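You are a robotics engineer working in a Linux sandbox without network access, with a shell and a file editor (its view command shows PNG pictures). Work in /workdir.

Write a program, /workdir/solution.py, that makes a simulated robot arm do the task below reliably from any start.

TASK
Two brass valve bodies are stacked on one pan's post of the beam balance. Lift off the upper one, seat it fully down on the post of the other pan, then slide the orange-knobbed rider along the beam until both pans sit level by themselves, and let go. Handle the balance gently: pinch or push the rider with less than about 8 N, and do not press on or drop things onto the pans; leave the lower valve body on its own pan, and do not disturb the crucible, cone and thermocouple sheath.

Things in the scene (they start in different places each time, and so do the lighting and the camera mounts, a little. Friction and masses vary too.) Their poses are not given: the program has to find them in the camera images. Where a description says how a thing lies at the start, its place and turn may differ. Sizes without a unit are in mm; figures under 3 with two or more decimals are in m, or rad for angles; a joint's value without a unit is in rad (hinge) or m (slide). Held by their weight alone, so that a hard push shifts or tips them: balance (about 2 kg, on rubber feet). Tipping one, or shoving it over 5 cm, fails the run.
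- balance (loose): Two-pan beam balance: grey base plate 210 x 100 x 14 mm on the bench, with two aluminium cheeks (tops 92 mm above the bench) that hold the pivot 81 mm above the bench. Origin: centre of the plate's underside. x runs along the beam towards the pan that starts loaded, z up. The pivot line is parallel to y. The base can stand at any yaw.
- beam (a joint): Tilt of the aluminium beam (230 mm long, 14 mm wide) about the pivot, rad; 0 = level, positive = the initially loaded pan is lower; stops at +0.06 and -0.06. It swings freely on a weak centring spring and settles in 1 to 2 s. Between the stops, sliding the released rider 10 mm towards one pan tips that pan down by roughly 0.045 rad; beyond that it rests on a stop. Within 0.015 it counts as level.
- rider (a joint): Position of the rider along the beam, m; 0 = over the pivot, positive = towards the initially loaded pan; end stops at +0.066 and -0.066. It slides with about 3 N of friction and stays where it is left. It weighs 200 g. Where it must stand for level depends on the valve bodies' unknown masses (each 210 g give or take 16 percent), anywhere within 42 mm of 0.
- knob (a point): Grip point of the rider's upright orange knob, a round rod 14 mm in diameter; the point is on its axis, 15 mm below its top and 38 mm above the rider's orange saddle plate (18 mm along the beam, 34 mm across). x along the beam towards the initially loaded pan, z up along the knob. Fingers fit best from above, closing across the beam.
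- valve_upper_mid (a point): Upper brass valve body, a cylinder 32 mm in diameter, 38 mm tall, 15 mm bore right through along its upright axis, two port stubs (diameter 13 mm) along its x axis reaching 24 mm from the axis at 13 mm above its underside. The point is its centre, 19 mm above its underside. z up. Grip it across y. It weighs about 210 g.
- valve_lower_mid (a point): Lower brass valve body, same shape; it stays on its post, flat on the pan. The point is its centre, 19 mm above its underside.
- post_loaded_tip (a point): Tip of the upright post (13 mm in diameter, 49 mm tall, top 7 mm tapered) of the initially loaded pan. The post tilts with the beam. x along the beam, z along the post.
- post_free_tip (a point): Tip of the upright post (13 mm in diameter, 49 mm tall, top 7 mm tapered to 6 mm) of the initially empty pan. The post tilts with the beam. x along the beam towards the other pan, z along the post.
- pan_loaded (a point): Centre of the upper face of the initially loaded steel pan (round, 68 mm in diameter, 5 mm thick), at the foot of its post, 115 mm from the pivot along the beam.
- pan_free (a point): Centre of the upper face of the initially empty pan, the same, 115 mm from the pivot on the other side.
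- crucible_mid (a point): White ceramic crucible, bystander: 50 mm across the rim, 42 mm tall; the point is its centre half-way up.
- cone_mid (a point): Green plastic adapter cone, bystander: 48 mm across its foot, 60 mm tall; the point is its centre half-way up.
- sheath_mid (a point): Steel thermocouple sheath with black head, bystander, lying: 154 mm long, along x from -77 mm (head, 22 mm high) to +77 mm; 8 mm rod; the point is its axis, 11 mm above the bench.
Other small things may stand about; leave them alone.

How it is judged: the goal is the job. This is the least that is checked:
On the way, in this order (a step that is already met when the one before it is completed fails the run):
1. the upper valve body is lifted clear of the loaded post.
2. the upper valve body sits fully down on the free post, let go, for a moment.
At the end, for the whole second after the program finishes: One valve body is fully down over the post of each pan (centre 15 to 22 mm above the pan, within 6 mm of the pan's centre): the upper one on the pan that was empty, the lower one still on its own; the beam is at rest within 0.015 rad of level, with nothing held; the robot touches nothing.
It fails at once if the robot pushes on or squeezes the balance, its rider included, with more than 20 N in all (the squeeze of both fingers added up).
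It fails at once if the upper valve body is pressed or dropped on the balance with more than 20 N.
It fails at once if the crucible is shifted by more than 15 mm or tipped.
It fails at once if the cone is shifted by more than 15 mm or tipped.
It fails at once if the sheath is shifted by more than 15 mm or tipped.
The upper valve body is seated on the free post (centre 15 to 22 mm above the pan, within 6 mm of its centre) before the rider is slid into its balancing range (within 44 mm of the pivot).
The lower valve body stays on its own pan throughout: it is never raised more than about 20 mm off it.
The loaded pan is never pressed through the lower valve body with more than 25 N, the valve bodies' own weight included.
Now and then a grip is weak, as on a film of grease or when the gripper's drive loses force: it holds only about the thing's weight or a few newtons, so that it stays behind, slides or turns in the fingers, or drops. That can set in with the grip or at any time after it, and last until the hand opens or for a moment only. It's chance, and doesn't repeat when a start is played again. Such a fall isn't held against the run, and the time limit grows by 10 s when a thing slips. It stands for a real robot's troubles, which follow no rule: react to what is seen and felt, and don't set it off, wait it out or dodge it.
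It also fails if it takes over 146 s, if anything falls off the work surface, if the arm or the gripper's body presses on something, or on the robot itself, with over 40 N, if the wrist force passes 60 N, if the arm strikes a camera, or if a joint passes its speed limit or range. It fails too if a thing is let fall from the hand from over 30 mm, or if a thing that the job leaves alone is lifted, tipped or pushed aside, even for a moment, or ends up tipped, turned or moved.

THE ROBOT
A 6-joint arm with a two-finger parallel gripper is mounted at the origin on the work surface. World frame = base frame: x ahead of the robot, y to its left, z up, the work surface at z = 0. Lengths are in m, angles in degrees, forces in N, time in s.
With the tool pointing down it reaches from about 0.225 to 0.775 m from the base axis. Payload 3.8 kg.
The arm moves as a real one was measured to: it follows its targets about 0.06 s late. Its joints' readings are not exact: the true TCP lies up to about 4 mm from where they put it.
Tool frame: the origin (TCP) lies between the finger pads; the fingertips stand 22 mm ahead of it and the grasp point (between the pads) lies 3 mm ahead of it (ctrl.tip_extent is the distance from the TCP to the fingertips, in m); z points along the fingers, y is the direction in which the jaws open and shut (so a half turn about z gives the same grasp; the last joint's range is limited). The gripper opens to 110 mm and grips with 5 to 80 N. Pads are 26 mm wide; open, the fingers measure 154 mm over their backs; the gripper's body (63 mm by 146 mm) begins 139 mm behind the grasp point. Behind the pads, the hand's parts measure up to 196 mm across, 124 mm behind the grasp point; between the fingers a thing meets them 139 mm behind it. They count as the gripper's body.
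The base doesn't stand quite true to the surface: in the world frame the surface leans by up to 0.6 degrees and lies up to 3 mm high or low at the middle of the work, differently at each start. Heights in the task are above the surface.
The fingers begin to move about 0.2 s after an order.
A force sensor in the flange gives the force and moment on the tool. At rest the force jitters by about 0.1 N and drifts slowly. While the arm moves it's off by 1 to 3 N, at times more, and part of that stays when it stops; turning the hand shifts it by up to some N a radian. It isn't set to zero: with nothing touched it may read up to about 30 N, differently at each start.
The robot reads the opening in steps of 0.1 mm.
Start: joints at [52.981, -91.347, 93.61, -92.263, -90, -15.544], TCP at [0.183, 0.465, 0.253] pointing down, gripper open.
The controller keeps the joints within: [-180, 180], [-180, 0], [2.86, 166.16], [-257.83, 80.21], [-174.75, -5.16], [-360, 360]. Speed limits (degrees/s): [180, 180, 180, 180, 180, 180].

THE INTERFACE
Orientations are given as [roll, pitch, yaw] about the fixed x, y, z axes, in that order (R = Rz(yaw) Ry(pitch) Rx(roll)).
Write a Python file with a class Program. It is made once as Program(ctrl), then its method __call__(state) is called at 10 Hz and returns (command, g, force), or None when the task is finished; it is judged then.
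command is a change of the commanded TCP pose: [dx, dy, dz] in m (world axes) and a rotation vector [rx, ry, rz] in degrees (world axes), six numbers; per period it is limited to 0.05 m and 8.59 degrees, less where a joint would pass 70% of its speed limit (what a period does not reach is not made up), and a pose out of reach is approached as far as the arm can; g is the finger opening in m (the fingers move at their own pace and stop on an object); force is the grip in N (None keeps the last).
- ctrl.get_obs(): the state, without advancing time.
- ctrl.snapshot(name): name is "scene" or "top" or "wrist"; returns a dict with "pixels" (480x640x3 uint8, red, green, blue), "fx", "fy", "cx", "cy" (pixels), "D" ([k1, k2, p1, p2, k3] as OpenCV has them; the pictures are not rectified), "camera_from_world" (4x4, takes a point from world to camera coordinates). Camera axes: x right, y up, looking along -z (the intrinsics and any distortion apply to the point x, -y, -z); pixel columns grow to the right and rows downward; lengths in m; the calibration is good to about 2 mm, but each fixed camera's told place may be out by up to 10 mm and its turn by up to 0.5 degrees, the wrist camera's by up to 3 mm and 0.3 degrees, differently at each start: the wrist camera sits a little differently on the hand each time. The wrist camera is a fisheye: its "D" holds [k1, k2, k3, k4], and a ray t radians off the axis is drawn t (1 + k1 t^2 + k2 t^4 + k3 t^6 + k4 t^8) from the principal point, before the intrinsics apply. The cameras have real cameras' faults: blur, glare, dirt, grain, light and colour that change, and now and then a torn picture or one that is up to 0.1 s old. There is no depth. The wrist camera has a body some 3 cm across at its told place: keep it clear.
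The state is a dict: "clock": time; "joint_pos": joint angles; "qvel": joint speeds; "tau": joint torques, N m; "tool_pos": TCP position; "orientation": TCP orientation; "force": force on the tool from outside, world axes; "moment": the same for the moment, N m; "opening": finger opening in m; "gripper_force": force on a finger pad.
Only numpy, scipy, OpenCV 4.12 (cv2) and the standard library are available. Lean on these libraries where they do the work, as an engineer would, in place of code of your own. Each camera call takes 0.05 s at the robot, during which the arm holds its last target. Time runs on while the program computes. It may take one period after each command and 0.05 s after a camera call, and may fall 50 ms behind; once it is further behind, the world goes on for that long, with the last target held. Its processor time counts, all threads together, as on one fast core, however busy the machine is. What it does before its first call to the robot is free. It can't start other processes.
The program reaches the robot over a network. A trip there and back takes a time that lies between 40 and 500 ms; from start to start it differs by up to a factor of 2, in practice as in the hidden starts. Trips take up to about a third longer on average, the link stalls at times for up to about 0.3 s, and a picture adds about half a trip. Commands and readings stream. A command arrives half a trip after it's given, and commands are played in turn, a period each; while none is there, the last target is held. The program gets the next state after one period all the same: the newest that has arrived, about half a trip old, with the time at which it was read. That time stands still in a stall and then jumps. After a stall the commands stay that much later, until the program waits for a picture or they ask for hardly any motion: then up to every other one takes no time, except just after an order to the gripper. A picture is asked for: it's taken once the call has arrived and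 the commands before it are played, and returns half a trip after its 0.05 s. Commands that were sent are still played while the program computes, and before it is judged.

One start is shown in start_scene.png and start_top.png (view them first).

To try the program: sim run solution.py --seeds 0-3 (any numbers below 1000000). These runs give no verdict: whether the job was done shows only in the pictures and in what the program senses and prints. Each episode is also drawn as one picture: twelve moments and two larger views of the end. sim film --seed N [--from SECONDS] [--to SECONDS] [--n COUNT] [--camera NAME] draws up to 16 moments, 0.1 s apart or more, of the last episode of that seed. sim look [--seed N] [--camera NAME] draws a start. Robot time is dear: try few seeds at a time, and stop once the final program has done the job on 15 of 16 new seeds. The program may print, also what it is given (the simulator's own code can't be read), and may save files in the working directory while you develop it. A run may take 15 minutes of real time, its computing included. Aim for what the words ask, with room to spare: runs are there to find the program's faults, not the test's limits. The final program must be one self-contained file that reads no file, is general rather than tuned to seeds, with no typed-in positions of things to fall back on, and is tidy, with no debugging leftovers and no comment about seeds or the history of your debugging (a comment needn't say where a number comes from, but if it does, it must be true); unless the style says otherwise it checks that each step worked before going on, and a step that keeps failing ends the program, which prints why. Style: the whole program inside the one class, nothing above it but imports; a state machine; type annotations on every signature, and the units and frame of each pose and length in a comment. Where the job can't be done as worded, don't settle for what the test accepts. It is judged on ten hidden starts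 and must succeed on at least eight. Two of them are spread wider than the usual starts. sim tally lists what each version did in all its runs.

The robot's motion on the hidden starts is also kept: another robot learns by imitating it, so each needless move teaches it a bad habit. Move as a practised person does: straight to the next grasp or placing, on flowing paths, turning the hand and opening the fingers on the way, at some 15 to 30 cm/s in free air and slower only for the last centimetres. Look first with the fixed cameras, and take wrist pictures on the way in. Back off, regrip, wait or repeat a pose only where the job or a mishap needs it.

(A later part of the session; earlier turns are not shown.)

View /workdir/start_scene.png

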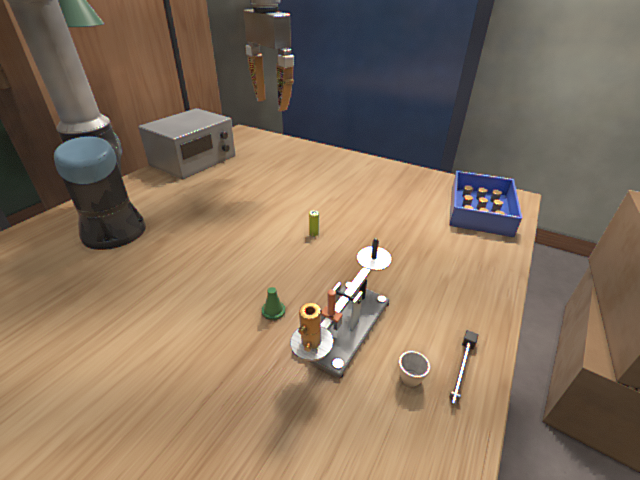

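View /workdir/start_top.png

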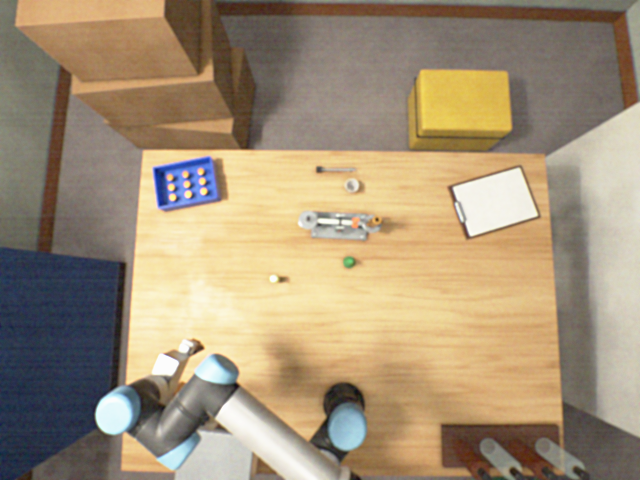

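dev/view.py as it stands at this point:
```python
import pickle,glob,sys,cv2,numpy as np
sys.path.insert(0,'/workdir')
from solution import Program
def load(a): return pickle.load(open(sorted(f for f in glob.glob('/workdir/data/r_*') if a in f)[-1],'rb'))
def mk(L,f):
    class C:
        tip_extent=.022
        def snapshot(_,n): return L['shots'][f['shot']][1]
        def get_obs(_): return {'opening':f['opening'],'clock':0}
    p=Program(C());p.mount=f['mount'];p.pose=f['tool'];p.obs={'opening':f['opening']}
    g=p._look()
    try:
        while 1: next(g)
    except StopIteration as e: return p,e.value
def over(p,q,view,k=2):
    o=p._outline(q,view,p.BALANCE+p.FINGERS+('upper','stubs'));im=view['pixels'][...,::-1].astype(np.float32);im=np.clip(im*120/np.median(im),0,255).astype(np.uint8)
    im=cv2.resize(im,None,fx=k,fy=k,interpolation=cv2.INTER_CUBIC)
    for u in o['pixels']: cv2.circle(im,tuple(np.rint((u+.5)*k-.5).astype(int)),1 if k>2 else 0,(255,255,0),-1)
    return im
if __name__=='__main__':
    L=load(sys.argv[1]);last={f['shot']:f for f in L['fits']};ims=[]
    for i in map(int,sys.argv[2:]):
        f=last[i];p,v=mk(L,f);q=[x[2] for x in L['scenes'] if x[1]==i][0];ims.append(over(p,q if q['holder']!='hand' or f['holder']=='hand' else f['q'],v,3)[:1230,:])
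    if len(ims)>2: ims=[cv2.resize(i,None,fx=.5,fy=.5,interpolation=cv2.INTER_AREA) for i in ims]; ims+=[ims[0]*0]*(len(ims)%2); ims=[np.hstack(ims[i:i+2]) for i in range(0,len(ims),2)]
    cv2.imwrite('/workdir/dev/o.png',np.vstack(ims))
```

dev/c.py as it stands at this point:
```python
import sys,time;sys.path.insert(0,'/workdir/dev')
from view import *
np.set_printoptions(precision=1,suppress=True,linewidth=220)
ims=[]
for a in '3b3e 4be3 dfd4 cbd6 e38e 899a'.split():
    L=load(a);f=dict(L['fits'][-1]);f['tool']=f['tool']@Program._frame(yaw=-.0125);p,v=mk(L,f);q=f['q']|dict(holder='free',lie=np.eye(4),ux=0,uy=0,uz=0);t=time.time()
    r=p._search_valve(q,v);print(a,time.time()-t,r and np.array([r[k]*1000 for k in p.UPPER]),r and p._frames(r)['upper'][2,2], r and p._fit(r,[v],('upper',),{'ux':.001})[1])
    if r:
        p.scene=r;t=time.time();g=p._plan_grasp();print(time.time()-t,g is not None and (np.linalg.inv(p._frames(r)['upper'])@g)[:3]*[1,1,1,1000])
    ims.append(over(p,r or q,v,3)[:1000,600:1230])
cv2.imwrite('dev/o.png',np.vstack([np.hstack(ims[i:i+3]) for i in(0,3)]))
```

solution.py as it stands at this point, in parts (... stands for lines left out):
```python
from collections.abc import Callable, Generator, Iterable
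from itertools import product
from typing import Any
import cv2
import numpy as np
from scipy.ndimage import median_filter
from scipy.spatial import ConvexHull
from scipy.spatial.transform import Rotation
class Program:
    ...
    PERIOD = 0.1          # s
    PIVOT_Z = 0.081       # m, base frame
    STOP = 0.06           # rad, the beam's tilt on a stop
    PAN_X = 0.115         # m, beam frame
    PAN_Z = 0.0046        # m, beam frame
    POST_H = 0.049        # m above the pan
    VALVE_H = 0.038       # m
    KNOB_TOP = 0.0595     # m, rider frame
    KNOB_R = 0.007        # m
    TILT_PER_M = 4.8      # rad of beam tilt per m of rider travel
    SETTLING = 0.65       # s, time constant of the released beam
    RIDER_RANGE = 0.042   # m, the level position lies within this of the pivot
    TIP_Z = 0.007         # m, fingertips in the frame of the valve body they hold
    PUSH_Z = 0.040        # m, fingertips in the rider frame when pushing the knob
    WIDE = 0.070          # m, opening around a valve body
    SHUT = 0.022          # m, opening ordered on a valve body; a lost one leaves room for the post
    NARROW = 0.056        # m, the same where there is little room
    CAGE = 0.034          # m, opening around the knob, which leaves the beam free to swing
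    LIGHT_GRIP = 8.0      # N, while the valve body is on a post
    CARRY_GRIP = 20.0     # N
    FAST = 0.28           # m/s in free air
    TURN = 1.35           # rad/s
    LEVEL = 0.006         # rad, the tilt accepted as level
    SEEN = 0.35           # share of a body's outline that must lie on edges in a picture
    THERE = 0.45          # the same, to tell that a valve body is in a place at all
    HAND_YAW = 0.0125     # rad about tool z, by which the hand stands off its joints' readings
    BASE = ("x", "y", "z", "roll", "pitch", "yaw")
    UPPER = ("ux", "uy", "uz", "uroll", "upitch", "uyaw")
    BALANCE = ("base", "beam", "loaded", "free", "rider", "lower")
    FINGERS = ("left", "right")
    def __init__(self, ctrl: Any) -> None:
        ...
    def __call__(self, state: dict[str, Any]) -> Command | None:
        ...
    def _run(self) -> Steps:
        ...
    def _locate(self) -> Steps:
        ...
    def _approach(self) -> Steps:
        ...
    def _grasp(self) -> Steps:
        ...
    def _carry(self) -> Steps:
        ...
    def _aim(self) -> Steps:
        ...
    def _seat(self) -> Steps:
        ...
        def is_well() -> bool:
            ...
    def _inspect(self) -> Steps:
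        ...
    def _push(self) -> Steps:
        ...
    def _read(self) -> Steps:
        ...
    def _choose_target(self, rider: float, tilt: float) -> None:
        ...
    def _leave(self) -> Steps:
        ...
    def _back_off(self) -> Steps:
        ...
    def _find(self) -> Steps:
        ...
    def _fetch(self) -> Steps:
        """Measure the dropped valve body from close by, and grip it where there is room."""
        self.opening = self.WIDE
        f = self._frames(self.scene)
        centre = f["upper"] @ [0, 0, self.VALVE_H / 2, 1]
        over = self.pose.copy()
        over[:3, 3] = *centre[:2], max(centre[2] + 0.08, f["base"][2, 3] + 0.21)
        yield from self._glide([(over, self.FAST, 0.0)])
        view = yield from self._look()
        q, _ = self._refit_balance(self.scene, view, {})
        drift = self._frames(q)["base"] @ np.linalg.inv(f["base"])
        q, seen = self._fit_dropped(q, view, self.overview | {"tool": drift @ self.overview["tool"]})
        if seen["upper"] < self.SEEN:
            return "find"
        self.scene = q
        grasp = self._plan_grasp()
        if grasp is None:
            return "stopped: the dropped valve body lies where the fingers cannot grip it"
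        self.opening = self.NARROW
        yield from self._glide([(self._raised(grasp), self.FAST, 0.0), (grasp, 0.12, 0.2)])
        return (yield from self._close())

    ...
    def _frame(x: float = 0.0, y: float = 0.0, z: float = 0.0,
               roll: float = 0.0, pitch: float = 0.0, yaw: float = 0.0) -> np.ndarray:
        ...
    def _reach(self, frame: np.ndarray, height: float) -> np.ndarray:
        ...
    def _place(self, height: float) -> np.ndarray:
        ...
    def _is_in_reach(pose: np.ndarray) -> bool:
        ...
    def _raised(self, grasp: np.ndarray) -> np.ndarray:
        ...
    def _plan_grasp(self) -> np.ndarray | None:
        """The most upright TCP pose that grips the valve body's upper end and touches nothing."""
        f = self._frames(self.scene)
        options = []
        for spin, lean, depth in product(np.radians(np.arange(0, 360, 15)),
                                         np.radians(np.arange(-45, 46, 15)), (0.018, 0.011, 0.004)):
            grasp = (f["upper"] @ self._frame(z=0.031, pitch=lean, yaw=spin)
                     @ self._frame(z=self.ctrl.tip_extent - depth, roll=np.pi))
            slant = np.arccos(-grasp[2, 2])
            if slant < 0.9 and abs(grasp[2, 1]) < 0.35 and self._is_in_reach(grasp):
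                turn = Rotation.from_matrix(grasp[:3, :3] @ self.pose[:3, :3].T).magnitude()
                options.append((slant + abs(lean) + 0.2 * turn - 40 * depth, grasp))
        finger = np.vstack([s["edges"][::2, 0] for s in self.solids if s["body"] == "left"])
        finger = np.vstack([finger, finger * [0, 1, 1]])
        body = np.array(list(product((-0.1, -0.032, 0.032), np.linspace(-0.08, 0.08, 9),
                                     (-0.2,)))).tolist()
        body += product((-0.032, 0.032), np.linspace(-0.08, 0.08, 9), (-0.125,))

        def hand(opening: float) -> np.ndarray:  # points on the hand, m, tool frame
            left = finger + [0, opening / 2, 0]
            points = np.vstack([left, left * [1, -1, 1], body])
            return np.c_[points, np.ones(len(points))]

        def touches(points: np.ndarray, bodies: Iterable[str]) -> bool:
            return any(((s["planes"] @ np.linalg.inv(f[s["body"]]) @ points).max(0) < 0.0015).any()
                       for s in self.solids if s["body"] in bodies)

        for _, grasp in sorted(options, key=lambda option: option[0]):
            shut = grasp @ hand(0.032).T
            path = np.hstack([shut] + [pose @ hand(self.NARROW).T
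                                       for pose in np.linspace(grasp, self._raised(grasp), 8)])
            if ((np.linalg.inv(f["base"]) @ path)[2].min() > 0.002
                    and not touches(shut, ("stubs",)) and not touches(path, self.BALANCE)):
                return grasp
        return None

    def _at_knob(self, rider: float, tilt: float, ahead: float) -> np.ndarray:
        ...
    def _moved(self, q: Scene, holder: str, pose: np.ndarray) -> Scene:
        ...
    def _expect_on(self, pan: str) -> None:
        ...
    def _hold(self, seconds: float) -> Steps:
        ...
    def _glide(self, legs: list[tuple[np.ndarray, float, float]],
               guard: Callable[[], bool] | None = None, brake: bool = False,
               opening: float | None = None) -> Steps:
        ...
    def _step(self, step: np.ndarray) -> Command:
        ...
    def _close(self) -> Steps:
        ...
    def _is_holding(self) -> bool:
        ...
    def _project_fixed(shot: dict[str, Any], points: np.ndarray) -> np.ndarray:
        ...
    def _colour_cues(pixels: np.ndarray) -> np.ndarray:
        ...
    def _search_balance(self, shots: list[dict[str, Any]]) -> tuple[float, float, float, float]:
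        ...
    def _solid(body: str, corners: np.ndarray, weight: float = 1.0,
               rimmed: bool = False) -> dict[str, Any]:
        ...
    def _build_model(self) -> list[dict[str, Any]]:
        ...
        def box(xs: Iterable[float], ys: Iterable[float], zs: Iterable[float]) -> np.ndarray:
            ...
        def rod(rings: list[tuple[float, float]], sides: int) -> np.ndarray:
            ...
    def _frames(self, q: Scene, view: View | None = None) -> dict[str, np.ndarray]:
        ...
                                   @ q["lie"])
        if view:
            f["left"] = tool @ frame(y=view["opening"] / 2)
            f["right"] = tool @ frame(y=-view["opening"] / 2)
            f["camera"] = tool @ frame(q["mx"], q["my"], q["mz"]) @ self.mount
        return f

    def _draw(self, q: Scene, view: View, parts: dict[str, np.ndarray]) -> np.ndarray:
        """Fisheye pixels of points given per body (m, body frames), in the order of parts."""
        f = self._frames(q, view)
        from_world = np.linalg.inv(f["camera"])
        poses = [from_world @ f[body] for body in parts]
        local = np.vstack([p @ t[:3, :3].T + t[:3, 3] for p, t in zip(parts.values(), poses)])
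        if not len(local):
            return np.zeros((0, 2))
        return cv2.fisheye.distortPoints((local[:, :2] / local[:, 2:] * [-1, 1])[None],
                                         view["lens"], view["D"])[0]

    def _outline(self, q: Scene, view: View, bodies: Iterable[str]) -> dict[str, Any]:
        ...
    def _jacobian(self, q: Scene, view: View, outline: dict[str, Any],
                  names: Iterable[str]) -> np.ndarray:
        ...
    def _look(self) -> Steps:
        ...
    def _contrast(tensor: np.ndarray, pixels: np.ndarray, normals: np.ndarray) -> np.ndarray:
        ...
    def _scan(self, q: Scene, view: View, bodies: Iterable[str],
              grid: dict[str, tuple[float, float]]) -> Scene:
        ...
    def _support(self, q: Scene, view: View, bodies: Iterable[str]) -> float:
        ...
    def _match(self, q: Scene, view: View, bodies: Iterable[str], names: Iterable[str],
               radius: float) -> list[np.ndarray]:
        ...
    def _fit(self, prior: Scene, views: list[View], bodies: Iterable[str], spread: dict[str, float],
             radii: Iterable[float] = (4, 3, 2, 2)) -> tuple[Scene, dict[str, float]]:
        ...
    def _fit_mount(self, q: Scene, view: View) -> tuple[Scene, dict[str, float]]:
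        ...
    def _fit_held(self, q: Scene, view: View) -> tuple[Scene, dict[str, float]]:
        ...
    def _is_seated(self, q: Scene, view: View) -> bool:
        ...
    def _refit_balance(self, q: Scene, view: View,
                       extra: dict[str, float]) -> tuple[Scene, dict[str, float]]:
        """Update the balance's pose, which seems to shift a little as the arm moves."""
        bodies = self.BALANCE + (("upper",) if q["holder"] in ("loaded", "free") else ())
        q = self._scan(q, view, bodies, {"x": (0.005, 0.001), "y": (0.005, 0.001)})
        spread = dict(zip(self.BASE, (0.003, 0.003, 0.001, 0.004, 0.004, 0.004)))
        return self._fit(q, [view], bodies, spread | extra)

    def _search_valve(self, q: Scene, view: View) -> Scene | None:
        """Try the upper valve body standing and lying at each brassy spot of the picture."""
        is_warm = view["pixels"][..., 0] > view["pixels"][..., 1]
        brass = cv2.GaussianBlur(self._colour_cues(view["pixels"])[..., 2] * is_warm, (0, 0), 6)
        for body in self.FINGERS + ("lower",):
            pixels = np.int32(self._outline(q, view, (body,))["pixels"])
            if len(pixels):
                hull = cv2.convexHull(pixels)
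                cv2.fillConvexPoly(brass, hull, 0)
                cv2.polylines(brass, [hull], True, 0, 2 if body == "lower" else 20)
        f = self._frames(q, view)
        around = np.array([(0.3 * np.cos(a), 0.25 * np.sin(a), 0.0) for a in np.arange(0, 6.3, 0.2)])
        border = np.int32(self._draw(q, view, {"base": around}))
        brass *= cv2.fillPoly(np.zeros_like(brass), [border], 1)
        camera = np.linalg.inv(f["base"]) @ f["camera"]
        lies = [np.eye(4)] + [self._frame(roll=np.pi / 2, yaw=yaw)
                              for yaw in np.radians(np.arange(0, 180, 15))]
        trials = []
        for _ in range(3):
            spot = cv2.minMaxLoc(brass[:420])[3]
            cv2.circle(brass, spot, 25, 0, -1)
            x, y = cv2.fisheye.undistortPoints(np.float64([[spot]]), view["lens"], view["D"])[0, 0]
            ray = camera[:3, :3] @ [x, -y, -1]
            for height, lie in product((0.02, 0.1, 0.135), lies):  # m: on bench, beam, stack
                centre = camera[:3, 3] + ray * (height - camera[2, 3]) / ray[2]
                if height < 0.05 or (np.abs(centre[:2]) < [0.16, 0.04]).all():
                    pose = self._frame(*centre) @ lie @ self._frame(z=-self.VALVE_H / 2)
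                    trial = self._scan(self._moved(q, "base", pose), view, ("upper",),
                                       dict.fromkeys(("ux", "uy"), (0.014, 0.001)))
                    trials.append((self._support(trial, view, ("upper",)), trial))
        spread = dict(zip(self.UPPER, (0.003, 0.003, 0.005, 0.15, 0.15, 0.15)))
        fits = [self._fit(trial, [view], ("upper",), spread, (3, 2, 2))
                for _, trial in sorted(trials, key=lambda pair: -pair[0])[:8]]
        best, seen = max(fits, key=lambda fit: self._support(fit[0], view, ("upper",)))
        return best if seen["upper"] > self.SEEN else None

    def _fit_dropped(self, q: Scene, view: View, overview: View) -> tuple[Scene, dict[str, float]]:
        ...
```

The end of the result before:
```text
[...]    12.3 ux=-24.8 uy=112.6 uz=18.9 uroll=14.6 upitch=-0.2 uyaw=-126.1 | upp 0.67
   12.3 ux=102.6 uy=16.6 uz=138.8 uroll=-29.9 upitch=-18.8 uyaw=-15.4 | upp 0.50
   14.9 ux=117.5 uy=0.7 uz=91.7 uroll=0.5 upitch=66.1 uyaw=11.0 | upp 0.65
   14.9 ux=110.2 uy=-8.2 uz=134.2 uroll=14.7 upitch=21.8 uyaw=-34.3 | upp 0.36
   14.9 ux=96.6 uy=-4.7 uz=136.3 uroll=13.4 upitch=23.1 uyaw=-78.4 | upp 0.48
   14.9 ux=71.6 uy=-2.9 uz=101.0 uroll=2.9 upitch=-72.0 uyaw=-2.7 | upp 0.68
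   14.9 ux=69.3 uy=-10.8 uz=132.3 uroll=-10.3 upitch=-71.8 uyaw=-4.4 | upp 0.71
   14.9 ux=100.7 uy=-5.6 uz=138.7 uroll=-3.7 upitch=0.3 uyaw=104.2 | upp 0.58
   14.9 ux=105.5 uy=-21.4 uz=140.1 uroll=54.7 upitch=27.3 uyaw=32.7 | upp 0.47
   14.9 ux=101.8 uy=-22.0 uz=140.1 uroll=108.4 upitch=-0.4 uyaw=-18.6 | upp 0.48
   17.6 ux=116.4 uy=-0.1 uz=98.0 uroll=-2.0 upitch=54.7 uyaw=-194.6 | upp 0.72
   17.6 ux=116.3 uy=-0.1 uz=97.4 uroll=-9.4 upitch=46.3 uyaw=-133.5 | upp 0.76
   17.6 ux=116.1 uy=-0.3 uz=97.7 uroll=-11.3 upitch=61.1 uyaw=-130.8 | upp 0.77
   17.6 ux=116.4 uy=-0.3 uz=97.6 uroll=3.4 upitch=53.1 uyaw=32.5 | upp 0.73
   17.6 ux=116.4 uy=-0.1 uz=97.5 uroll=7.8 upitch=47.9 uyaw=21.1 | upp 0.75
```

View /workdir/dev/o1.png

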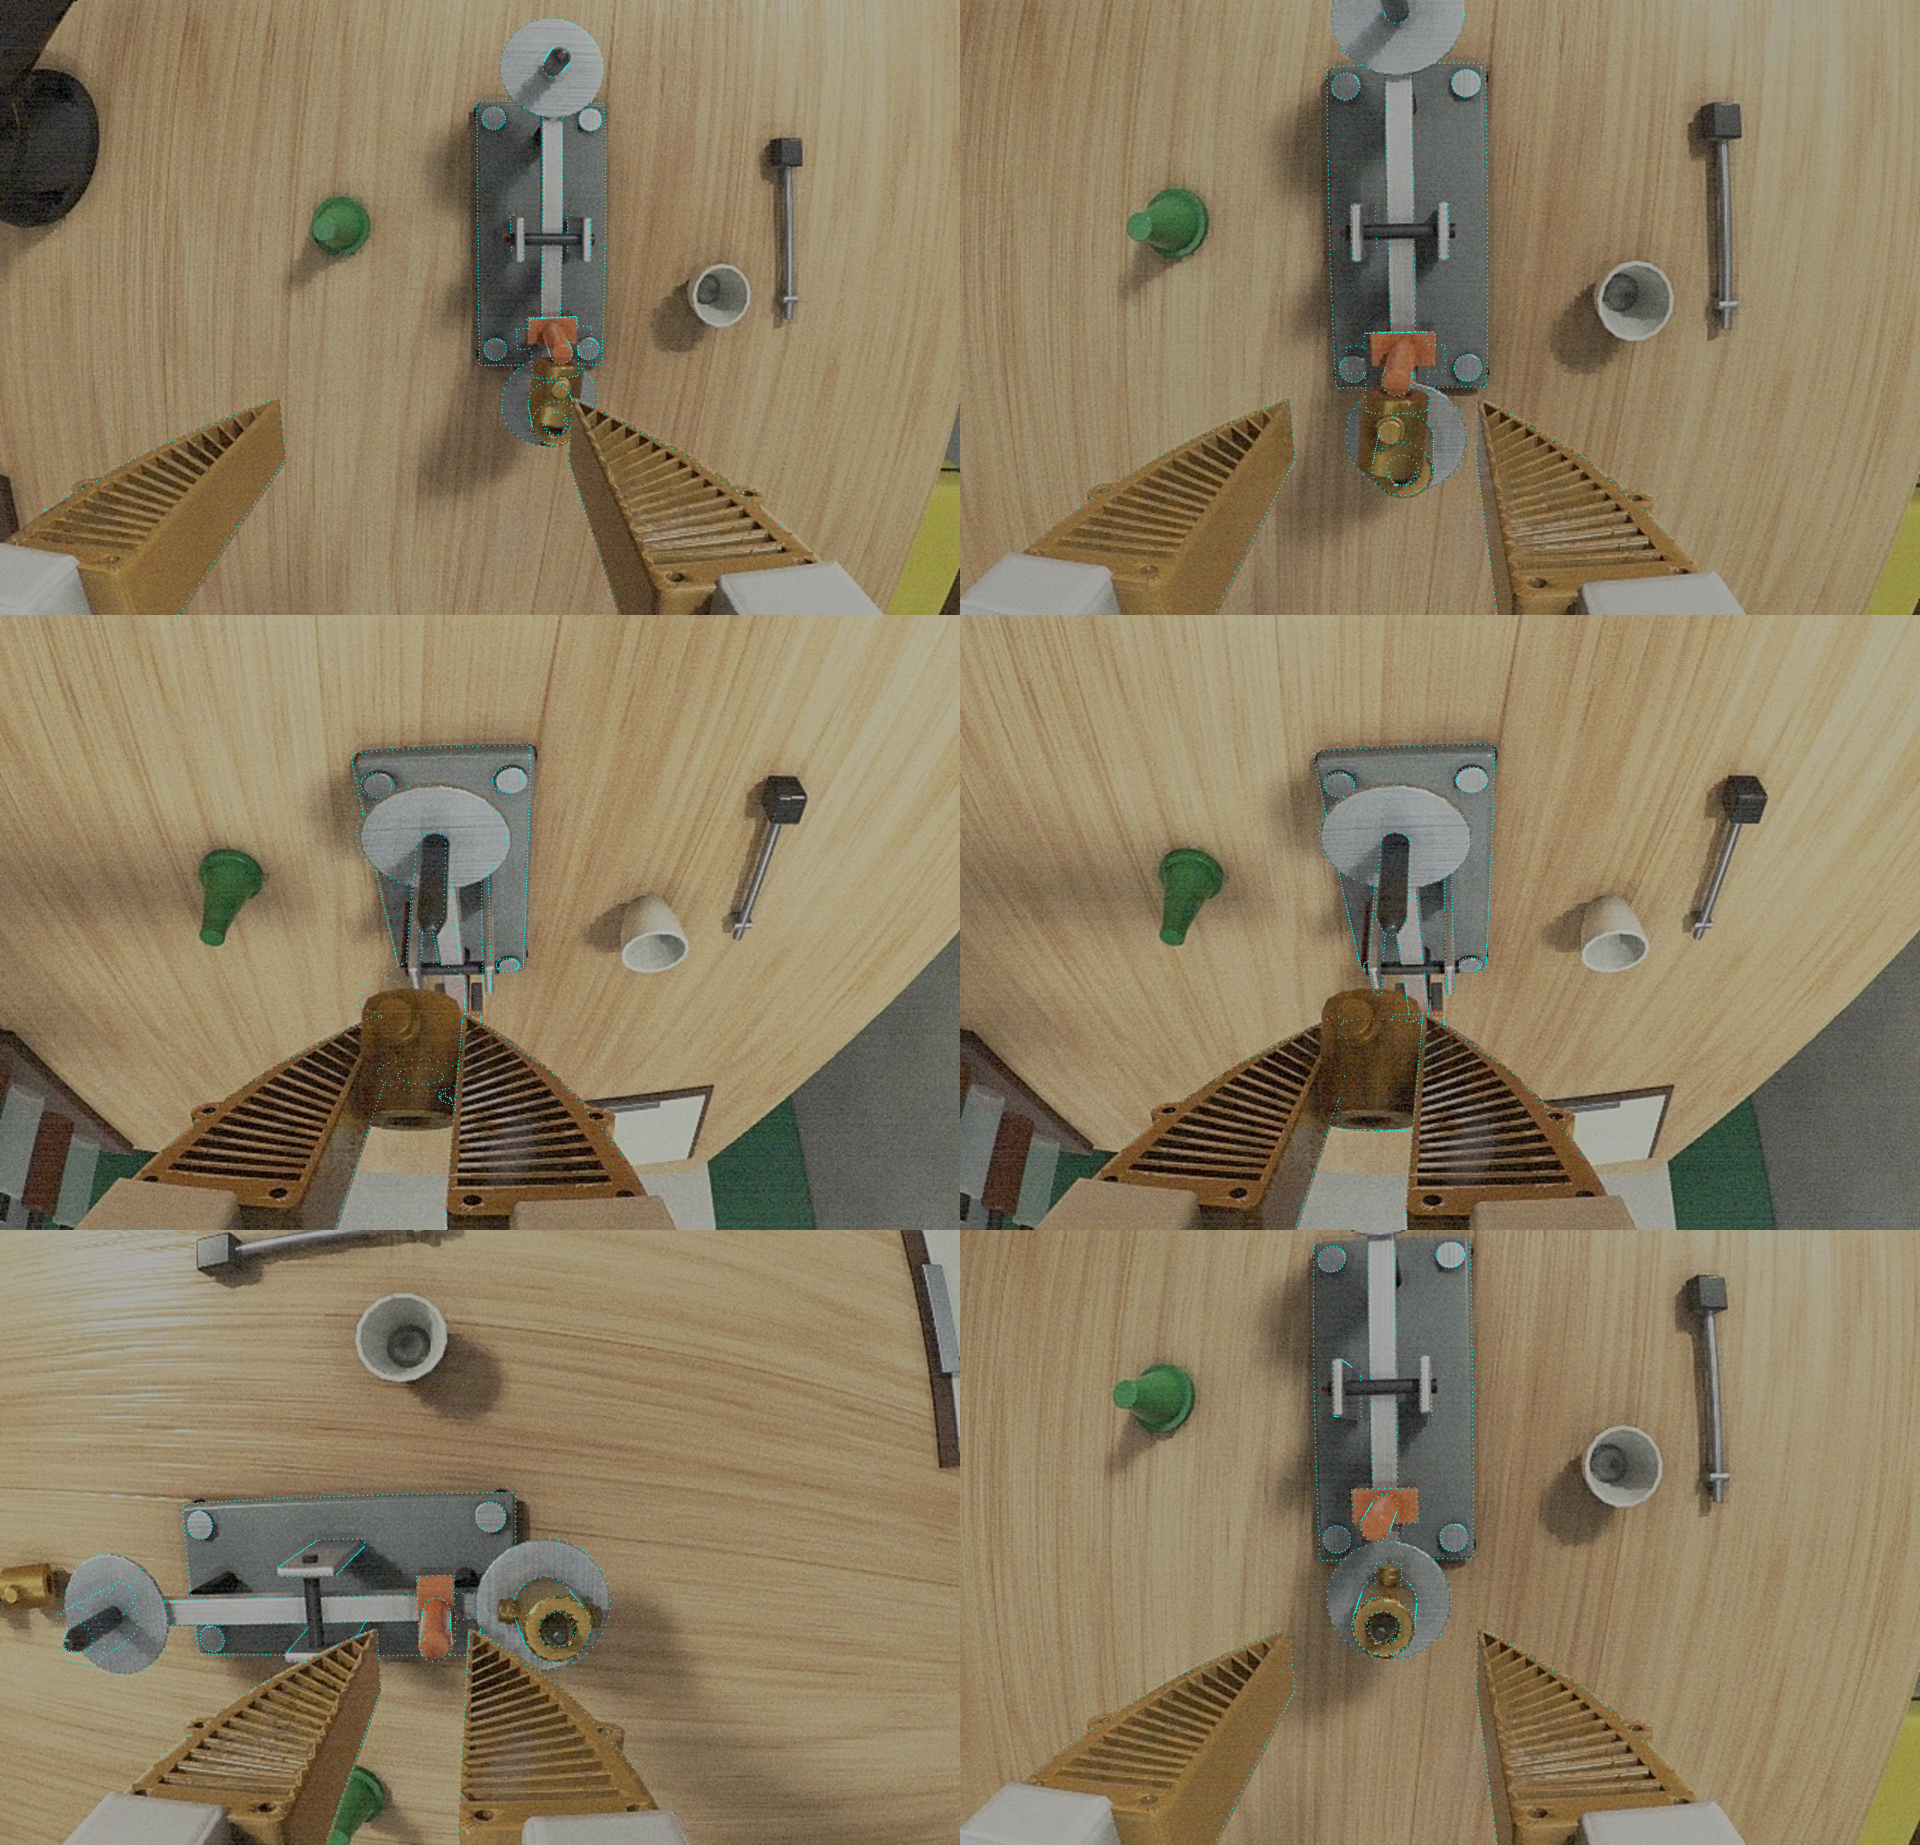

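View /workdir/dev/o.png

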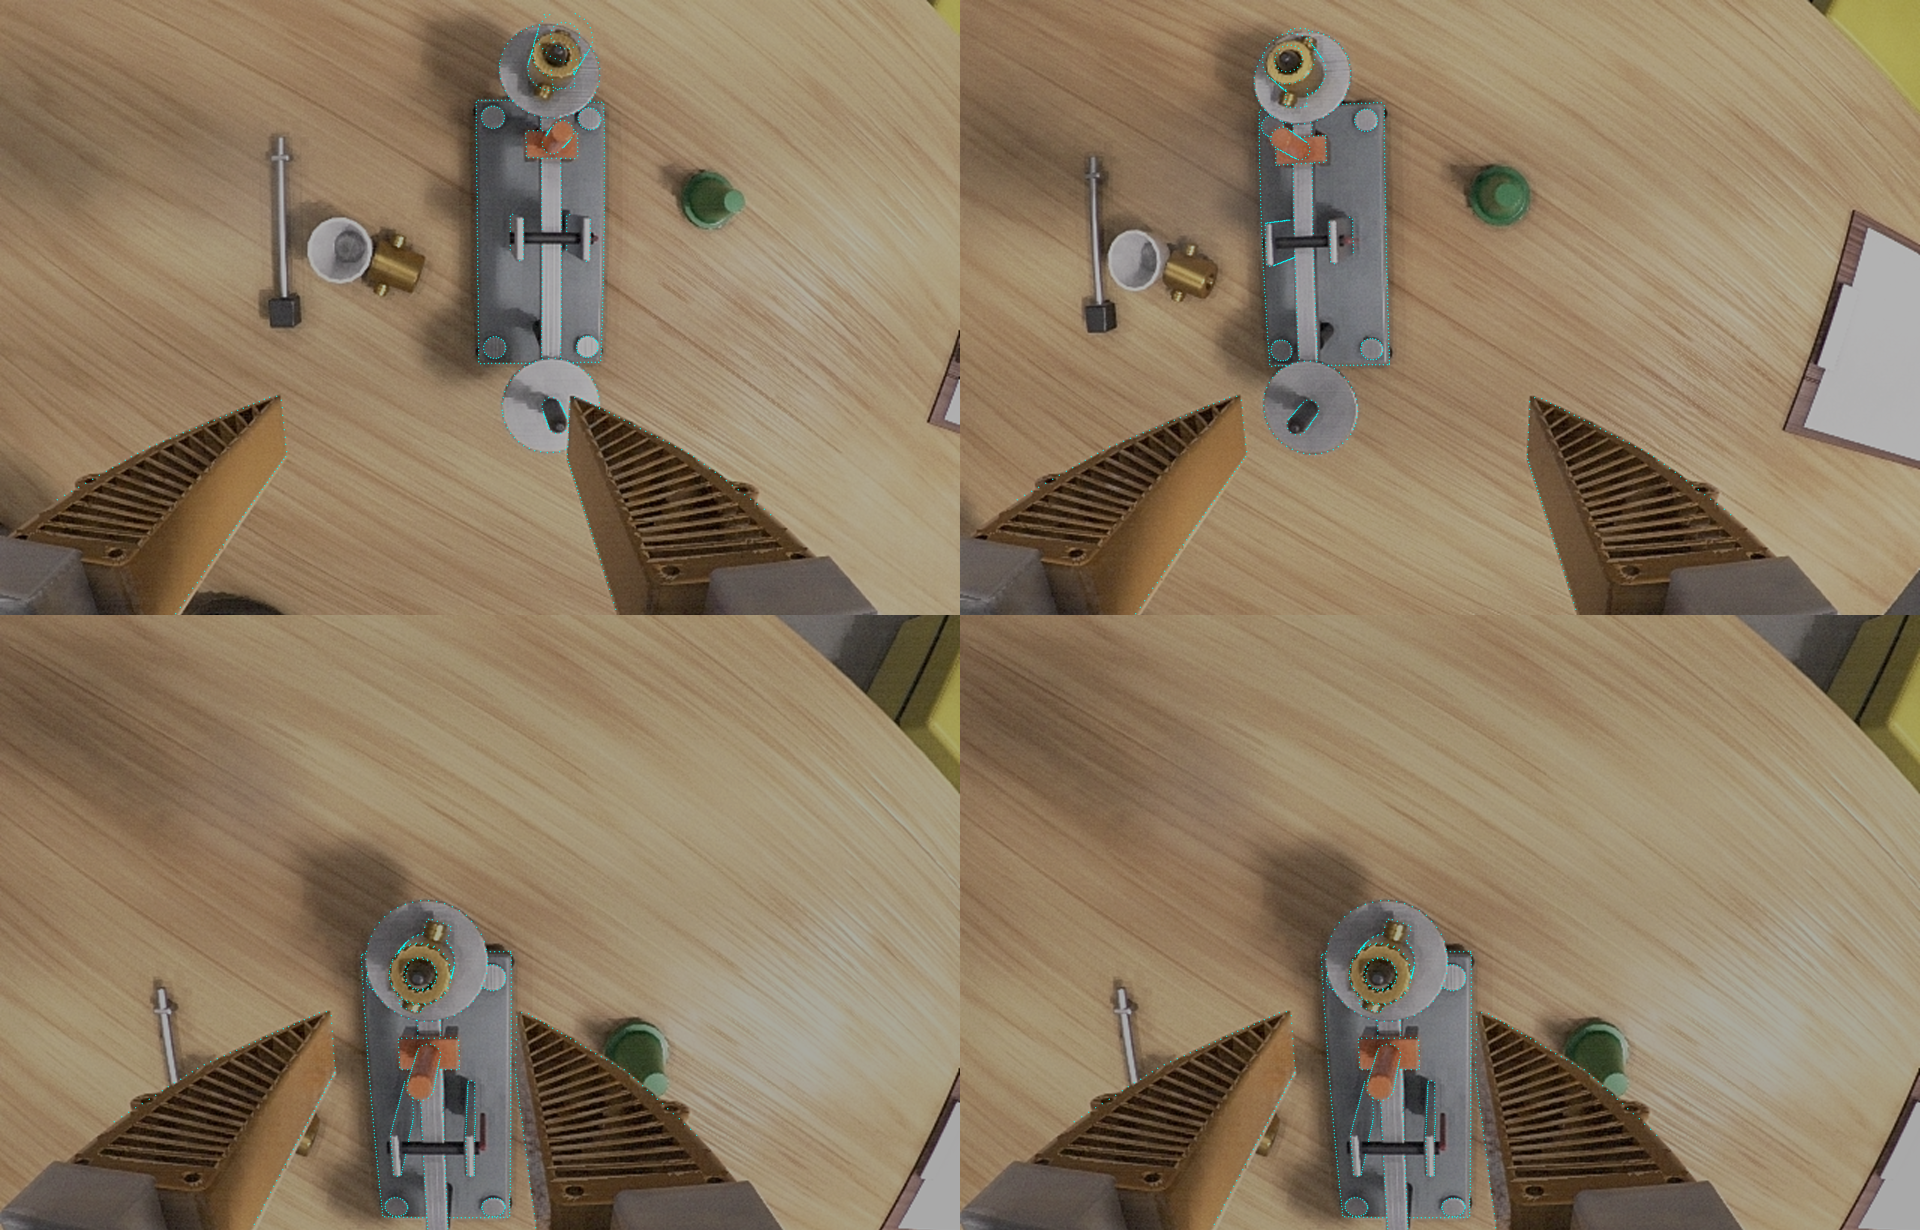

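```bash
cd /workdir; python3 - <<'E'
s=open('solution.py').read()
def R(a,b):
    global s
    assert a in s,a
    s=s.replace(a,b)
def SEC(a,b,new):
    global s
    i=s.index(a);j=s.index(b,i) if b else len(s);s=s[:i]+new+s[j:]
SEC("        def touches(","        for _, grasp in sorted","")
R('''if ((np.linalg.inv(f["base"]) @ path)[2].min() > 0.002
                    and not touches(shut, ("stubs",)) and not touches(path, self.BALANCE)):''','''if ((np.linalg.inv(f["base"]) @ path)[2].min() > 0.002
                    and self._clearance(f, shut, ("stubs",)) > 0.0015
                    and self._clearance(f, path, self.BALANCE) > 0.0015):''')
R('''    def _draw(self''','''    def _clearance(self, f: dict[str, np.ndarray], points: np.ndarray,
                   bodies: Iterable[str]) -> float:
        """Least distance (m, negative inside) of world points (4 x n) from the bodies at f."""
        return min((solid["planes"] @ np.linalg.inv(f[solid["body"]]) @ points).max(0).min()
                   for solid in self.solids if solid["body"] in bodies)

    def _draw(self''')
SEC("    def _search_valve",None,'''    # ------------------------------------------------------------------ a dropped valve body

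    def _brass(self, view: View) -> np.ndarray:
        """Map (0..1) of pixels that are yellower than the bench, but neither orange nor green."""
        red, green, blue = cv2.split(cv2.GaussianBlur(np.float32(view["pixels"]), (0, 0), 1) + 8)
        is_yellow = (red > green) & (red * blue < 0.9 * green ** 2)
        return self._colour_cues(view["pixels"])[..., 2] * is_yellow

    def _plausibility(self, q: Scene, view: View, brass: np.ndarray) -> float:
        """How well the upper valve body fits at q (0..1): on edges, brassy, inside nothing else."""
        wall = np.array([(0.012 * np.cos(a), 0.012 * np.sin(a), z, 1.0)
                         for a in np.arange(12) * np.pi / 6 for z in (0.012, 0.022, 0.032)])
        f = self._frames(q)
        if self._clearance(f, f["upper"] @ wall.T, self.BALANCE) < -0.002:
            return 0.0
        pixels = np.float32(self._draw(q, view, {"upper": wall[:, :3]}))
        colour = cv2.remap(brass, pixels[None], None, cv2.INTER_LINEAR).mean()
        return self._support(q, view, ("upper",)) * float(np.sqrt(colour))

    def _search_valve(self, q: Scene, view: View) -> Scene | None:
        """Try the upper valve body standing and lying at each brassy spot near the balance."""
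        brass = self._brass(view)
        around = np.array([(0.33 * np.cos(a), 0.27 * np.sin(a), 0) for a in np.arange(0, 6.3, 0.2)])
        border = np.int32(self._draw(q, view, {"base": around}))
        spots = cv2.GaussianBlur(brass, (0, 0), 6) * cv2.fillPoly(np.zeros_like(brass), [border], 1)
        for body in self.FINGERS + ("lower",):
            pixels = np.int32(self._outline(q, view, (body,))["pixels"])
            if len(pixels):
                hull = cv2.convexHull(pixels)
                cv2.fillConvexPoly(spots, hull, 0)
                cv2.polylines(spots, [hull], True, 0, 2 if body == "lower" else 20)
        f = self._frames(q, view)
        camera = np.linalg.inv(f["base"]) @ f["camera"]
        lies = [np.eye(4)] + [self._frame(roll=np.pi / 2, yaw=yaw)
                              for yaw in np.radians(np.arange(0, 180, 15))]
        trials = []
        for _ in range(3):
            spot = cv2.minMaxLoc(spots[:420])[3]
            cv2.circle(spots, spot, 25, 0, -1)
            x, y = cv2.fisheye.undistortPoints(np.float64([[spot]]), view["lens"], view["D"])[0, 0]
            ray = camera[:3, :3] @ [x, -y, -1]
            for height, lie in product((0.02, 0.102, 0.135), lies):  # m: on bench, beam, stack
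                centre = camera[:3, 3] + ray * (height - camera[2, 3]) / ray[2]
                if height < 0.05 or (np.abs(centre[:2]) < [0.16, 0.04]).all():
                    pose = self._frame(*centre) @ lie @ self._frame(z=-self.VALVE_H / 2)
                    trials.append(self._scan(self._moved(q, "base", pose), view, ("upper",),
                                             dict.fromkeys(("ux", "uy"), (0.014, 0.001))))
        best, seen = self._fit_best(trials, [view], brass)
        return best if seen > self.SEEN else None

    def _fit_best(self, trials: list[Scene], views: list[View],
                  brass: np.ndarray) -> tuple[Scene, float]:
        """Fit the upper valve body from the likeliest trials; returns the best and its share seen."""
        spread = dict(zip(self.UPPER, (0.003, 0.003, 0.005, 0.15, 0.15, 0.15)))
        trials = sorted(trials, key=lambda trial: -self._plausibility(trial, views[0], brass))
        fits = [self._fit(trial, views, ("upper",), spread, (4, 3, 2, 2)) for trial in trials[:6]]
        scores = [self._plausibility(fit, views[0], brass) * seen["upper"] for fit, seen in fits]
        best, seen = fits[np.argmax(scores)]
        return best, seen["upper"] if max(scores) > 0 else 0.0

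    def _fit_dropped(self, q: Scene, view: View, overview: View) -> tuple[Scene, float]:
        """Fit the dropped valve body's whole pose to the overview and a closer picture."""
        views = [view, overview]
        f = self._frames(q, overview)
        ray = [q[name] for name in self.UPPER[:3]] - (np.linalg.inv(f["base"]) @ f["camera"])[:3, 3]
        ray /= np.linalg.norm(ray)
        trials = [q | {name: q[name] + depth * part for name, part in zip(self.UPPER, ray)}
                  for depth in np.arange(-0.09, 0.091, 0.003)]
        q, seen = self._fit_best(trials, views, self._brass(view))
        f = self._frames(q)
        pose = np.linalg.inv(f["base"]) @ f["upper"]
        ends = [pose, pose @ self._frame(z=self.VALVE_H, roll=np.pi)]  # the stubs tell which is up
        trials = [self._moved(q, "base", end @ self._frame(yaw=spin))
                  for end in ends if end[2, 2] > -0.7 for spin in np.arange(24) * np.pi / 24]
        return max(trials, key=lambda trial: sum(
            self._support(trial, each, ("stubs",)) for each in views)), seen
''')
R('''        if seen["upper"] < self.SEEN:
            return "find"
        self.scene = q
        grasp''','''        if seen < self.SEEN:
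            return "find"
        self.scene = q
        grasp''')
open('solution.py','w').write(s)
E
cat > dev/c.py <<'E'
import sys,time;sys.path.insert(0,'/workdir/dev')
from view import *
np.set_printoptions(precision=1,suppress=True,linewidth=220)
ims=[]
for a in sys.argv[1:]:
  L=load(a);ov=None
  for sh in sorted({f['shot'] for f in L['fits'] if f['state'] in('find','fetch')}):
    f=dict([f for f in L['fits'] if f['shot']==sh][0])
    if 'lie' not in f['q']: f['tool']=f['tool']@Program._frame(yaw=-.0125)
    p,v=mk(L,f);q=f['q']|dict(holder='loaded',lie=np.eye(4),ux=0,uy=0,uz=.038,uroll=0,upitch=0);t=time.time()
    if f['state']=='find': r=p._search_valve(q,v);ov=(r,v);seen=0
    elif ov[0]:
        b=p._frames(q)['base']@np.linalg.inv(p._frames(ov[0])['base'])
        r,seen=p._fit_dropped(ov[0]|{k:q[k] for k in p.BASE},v,ov[1]|{'tool':b@ov[1]['tool']})
    print(a,sh,f['state'],'%.1f'%(time.time()-t),r and np.array([r[k]*1000 for k in p.UPPER]),r and p._frames(r)['upper'][2,:3], seen)
    if r and seen:
        p.scene=r;g=p._plan_grasp();print(g is not None and (np.linalg.inv(p._frames(r)['upper'])@g)[2]*[1,1,1,1000])
    if r:
        u=p._draw(r,v,{'upper':np.array([[0,0,.019]])})[0].clip(50,[590,430]).astype(int)*4
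        ims.append(over(p,r,v,4)[u[1]-190:u[1]+190,u[0]-190:u[0]+190])
ims+=[ims[0]*0]*(-len(ims)%5)
cv2.imwrite('dev/o.png',np.vstack([np.hstack(ims[i:i+5]) for i in range(0,len(ims),5)]))
E
python3 dev/c.py 3b3e 4be3 dfd4 cbd6 e38e 899a 0d23 ac38 adb1 cb10
```

View /workdir/dev/o.png

```text
3b3e 5 find 1.9 [101.9   1.  136.3 -33.3   7.5 -11.9] [-0. -0.  1.] 0
4be3 5 find 1.5 [13.   1.7 97.  14.4 25.7 -0. ] [-0.  0.  1.] 0
dfd4 5 find 1.5 [  15.5   -0.    93.7  -12.  -100.5    0.3] [ 0.1 -0.   1. ] 0
cbd6 5 find 1.5 [-20.4  -1.7  97.   17.2  85.8   0.2] [-0.1  0.   1. ] 0
e38e 3 find 1.4 [120.1  -0.2 129.2  -0.6 147.4  -3.4] [-0.2 -0.   1. ] 0
899a 3 find 1.3 [ 65.5  -1.  100.5 -68.8  27.1   0.2] [-0.  -0.1  1. ] 0
0d23 4 find 1.3 [ -24.8  112.5   19.1    8.    10.7 -122.2] [0. 1. 0.] 0
0d23 5 find 1.4 [-25.4 112.8  15.6  61.3 -50.4 131.8] [-0.   1.   0.1] 0
0d23 6 fetch 1.1 [-29.1 124.2 -10.6   0.    0.    0. ] [-0.1 -1.  -0. ] 0.5979221093393591
False
ac38 4 find 1.6 [  3.6   1.4  95.1  77.5 -63.9   0.2] [0.1 0.1 1. ] 0
ac38 5 fetch 0.9 [  0.9  -0.8 100.7   0.    0.    0. ] [0.1 0.  1. ] 0.8609311930338541
[-0.  0. -1. 35.]
adb1 4 find 1.1 None None 0
adb1 5 fetch 0.0 None None 0
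adb1 6 find 1.5 [ 14.3  -0.1  95.   -2.   56.2 -16.8] [-0.1 -0.   1. ] 0
adb1 7 fetch 0.9 [ 13.9   0.9 100.1   0.    0.    0. ] [-0.1 -0.   1. ] 0.7329990475676781
[-0.  0. -1. 35.]
cb10 4 find 1.2 [ 96.4   0.3 134.5 105.2   3.3 -90.7] [ 0.   1.  -0.1] 0
cb10 5 fetch 1.0 [ 90.8  -0.7 148.3   0.    0.    0. ] [ 0.2 -1.  -0.1] 0.44980872491872087
False
cb10 9 find 1.6 [ 98.3   4.7 137.3 -24.4  18.3 113.7] [-0.  1. -0.] 0
cb10 10 fetch 1.1 [ 90.1   9.5 160.9   0.    0.    0. ] [-0.3  0.9  0. ] 0.3896279419667622
[-0.7  0.  -0.7 43.7]
```

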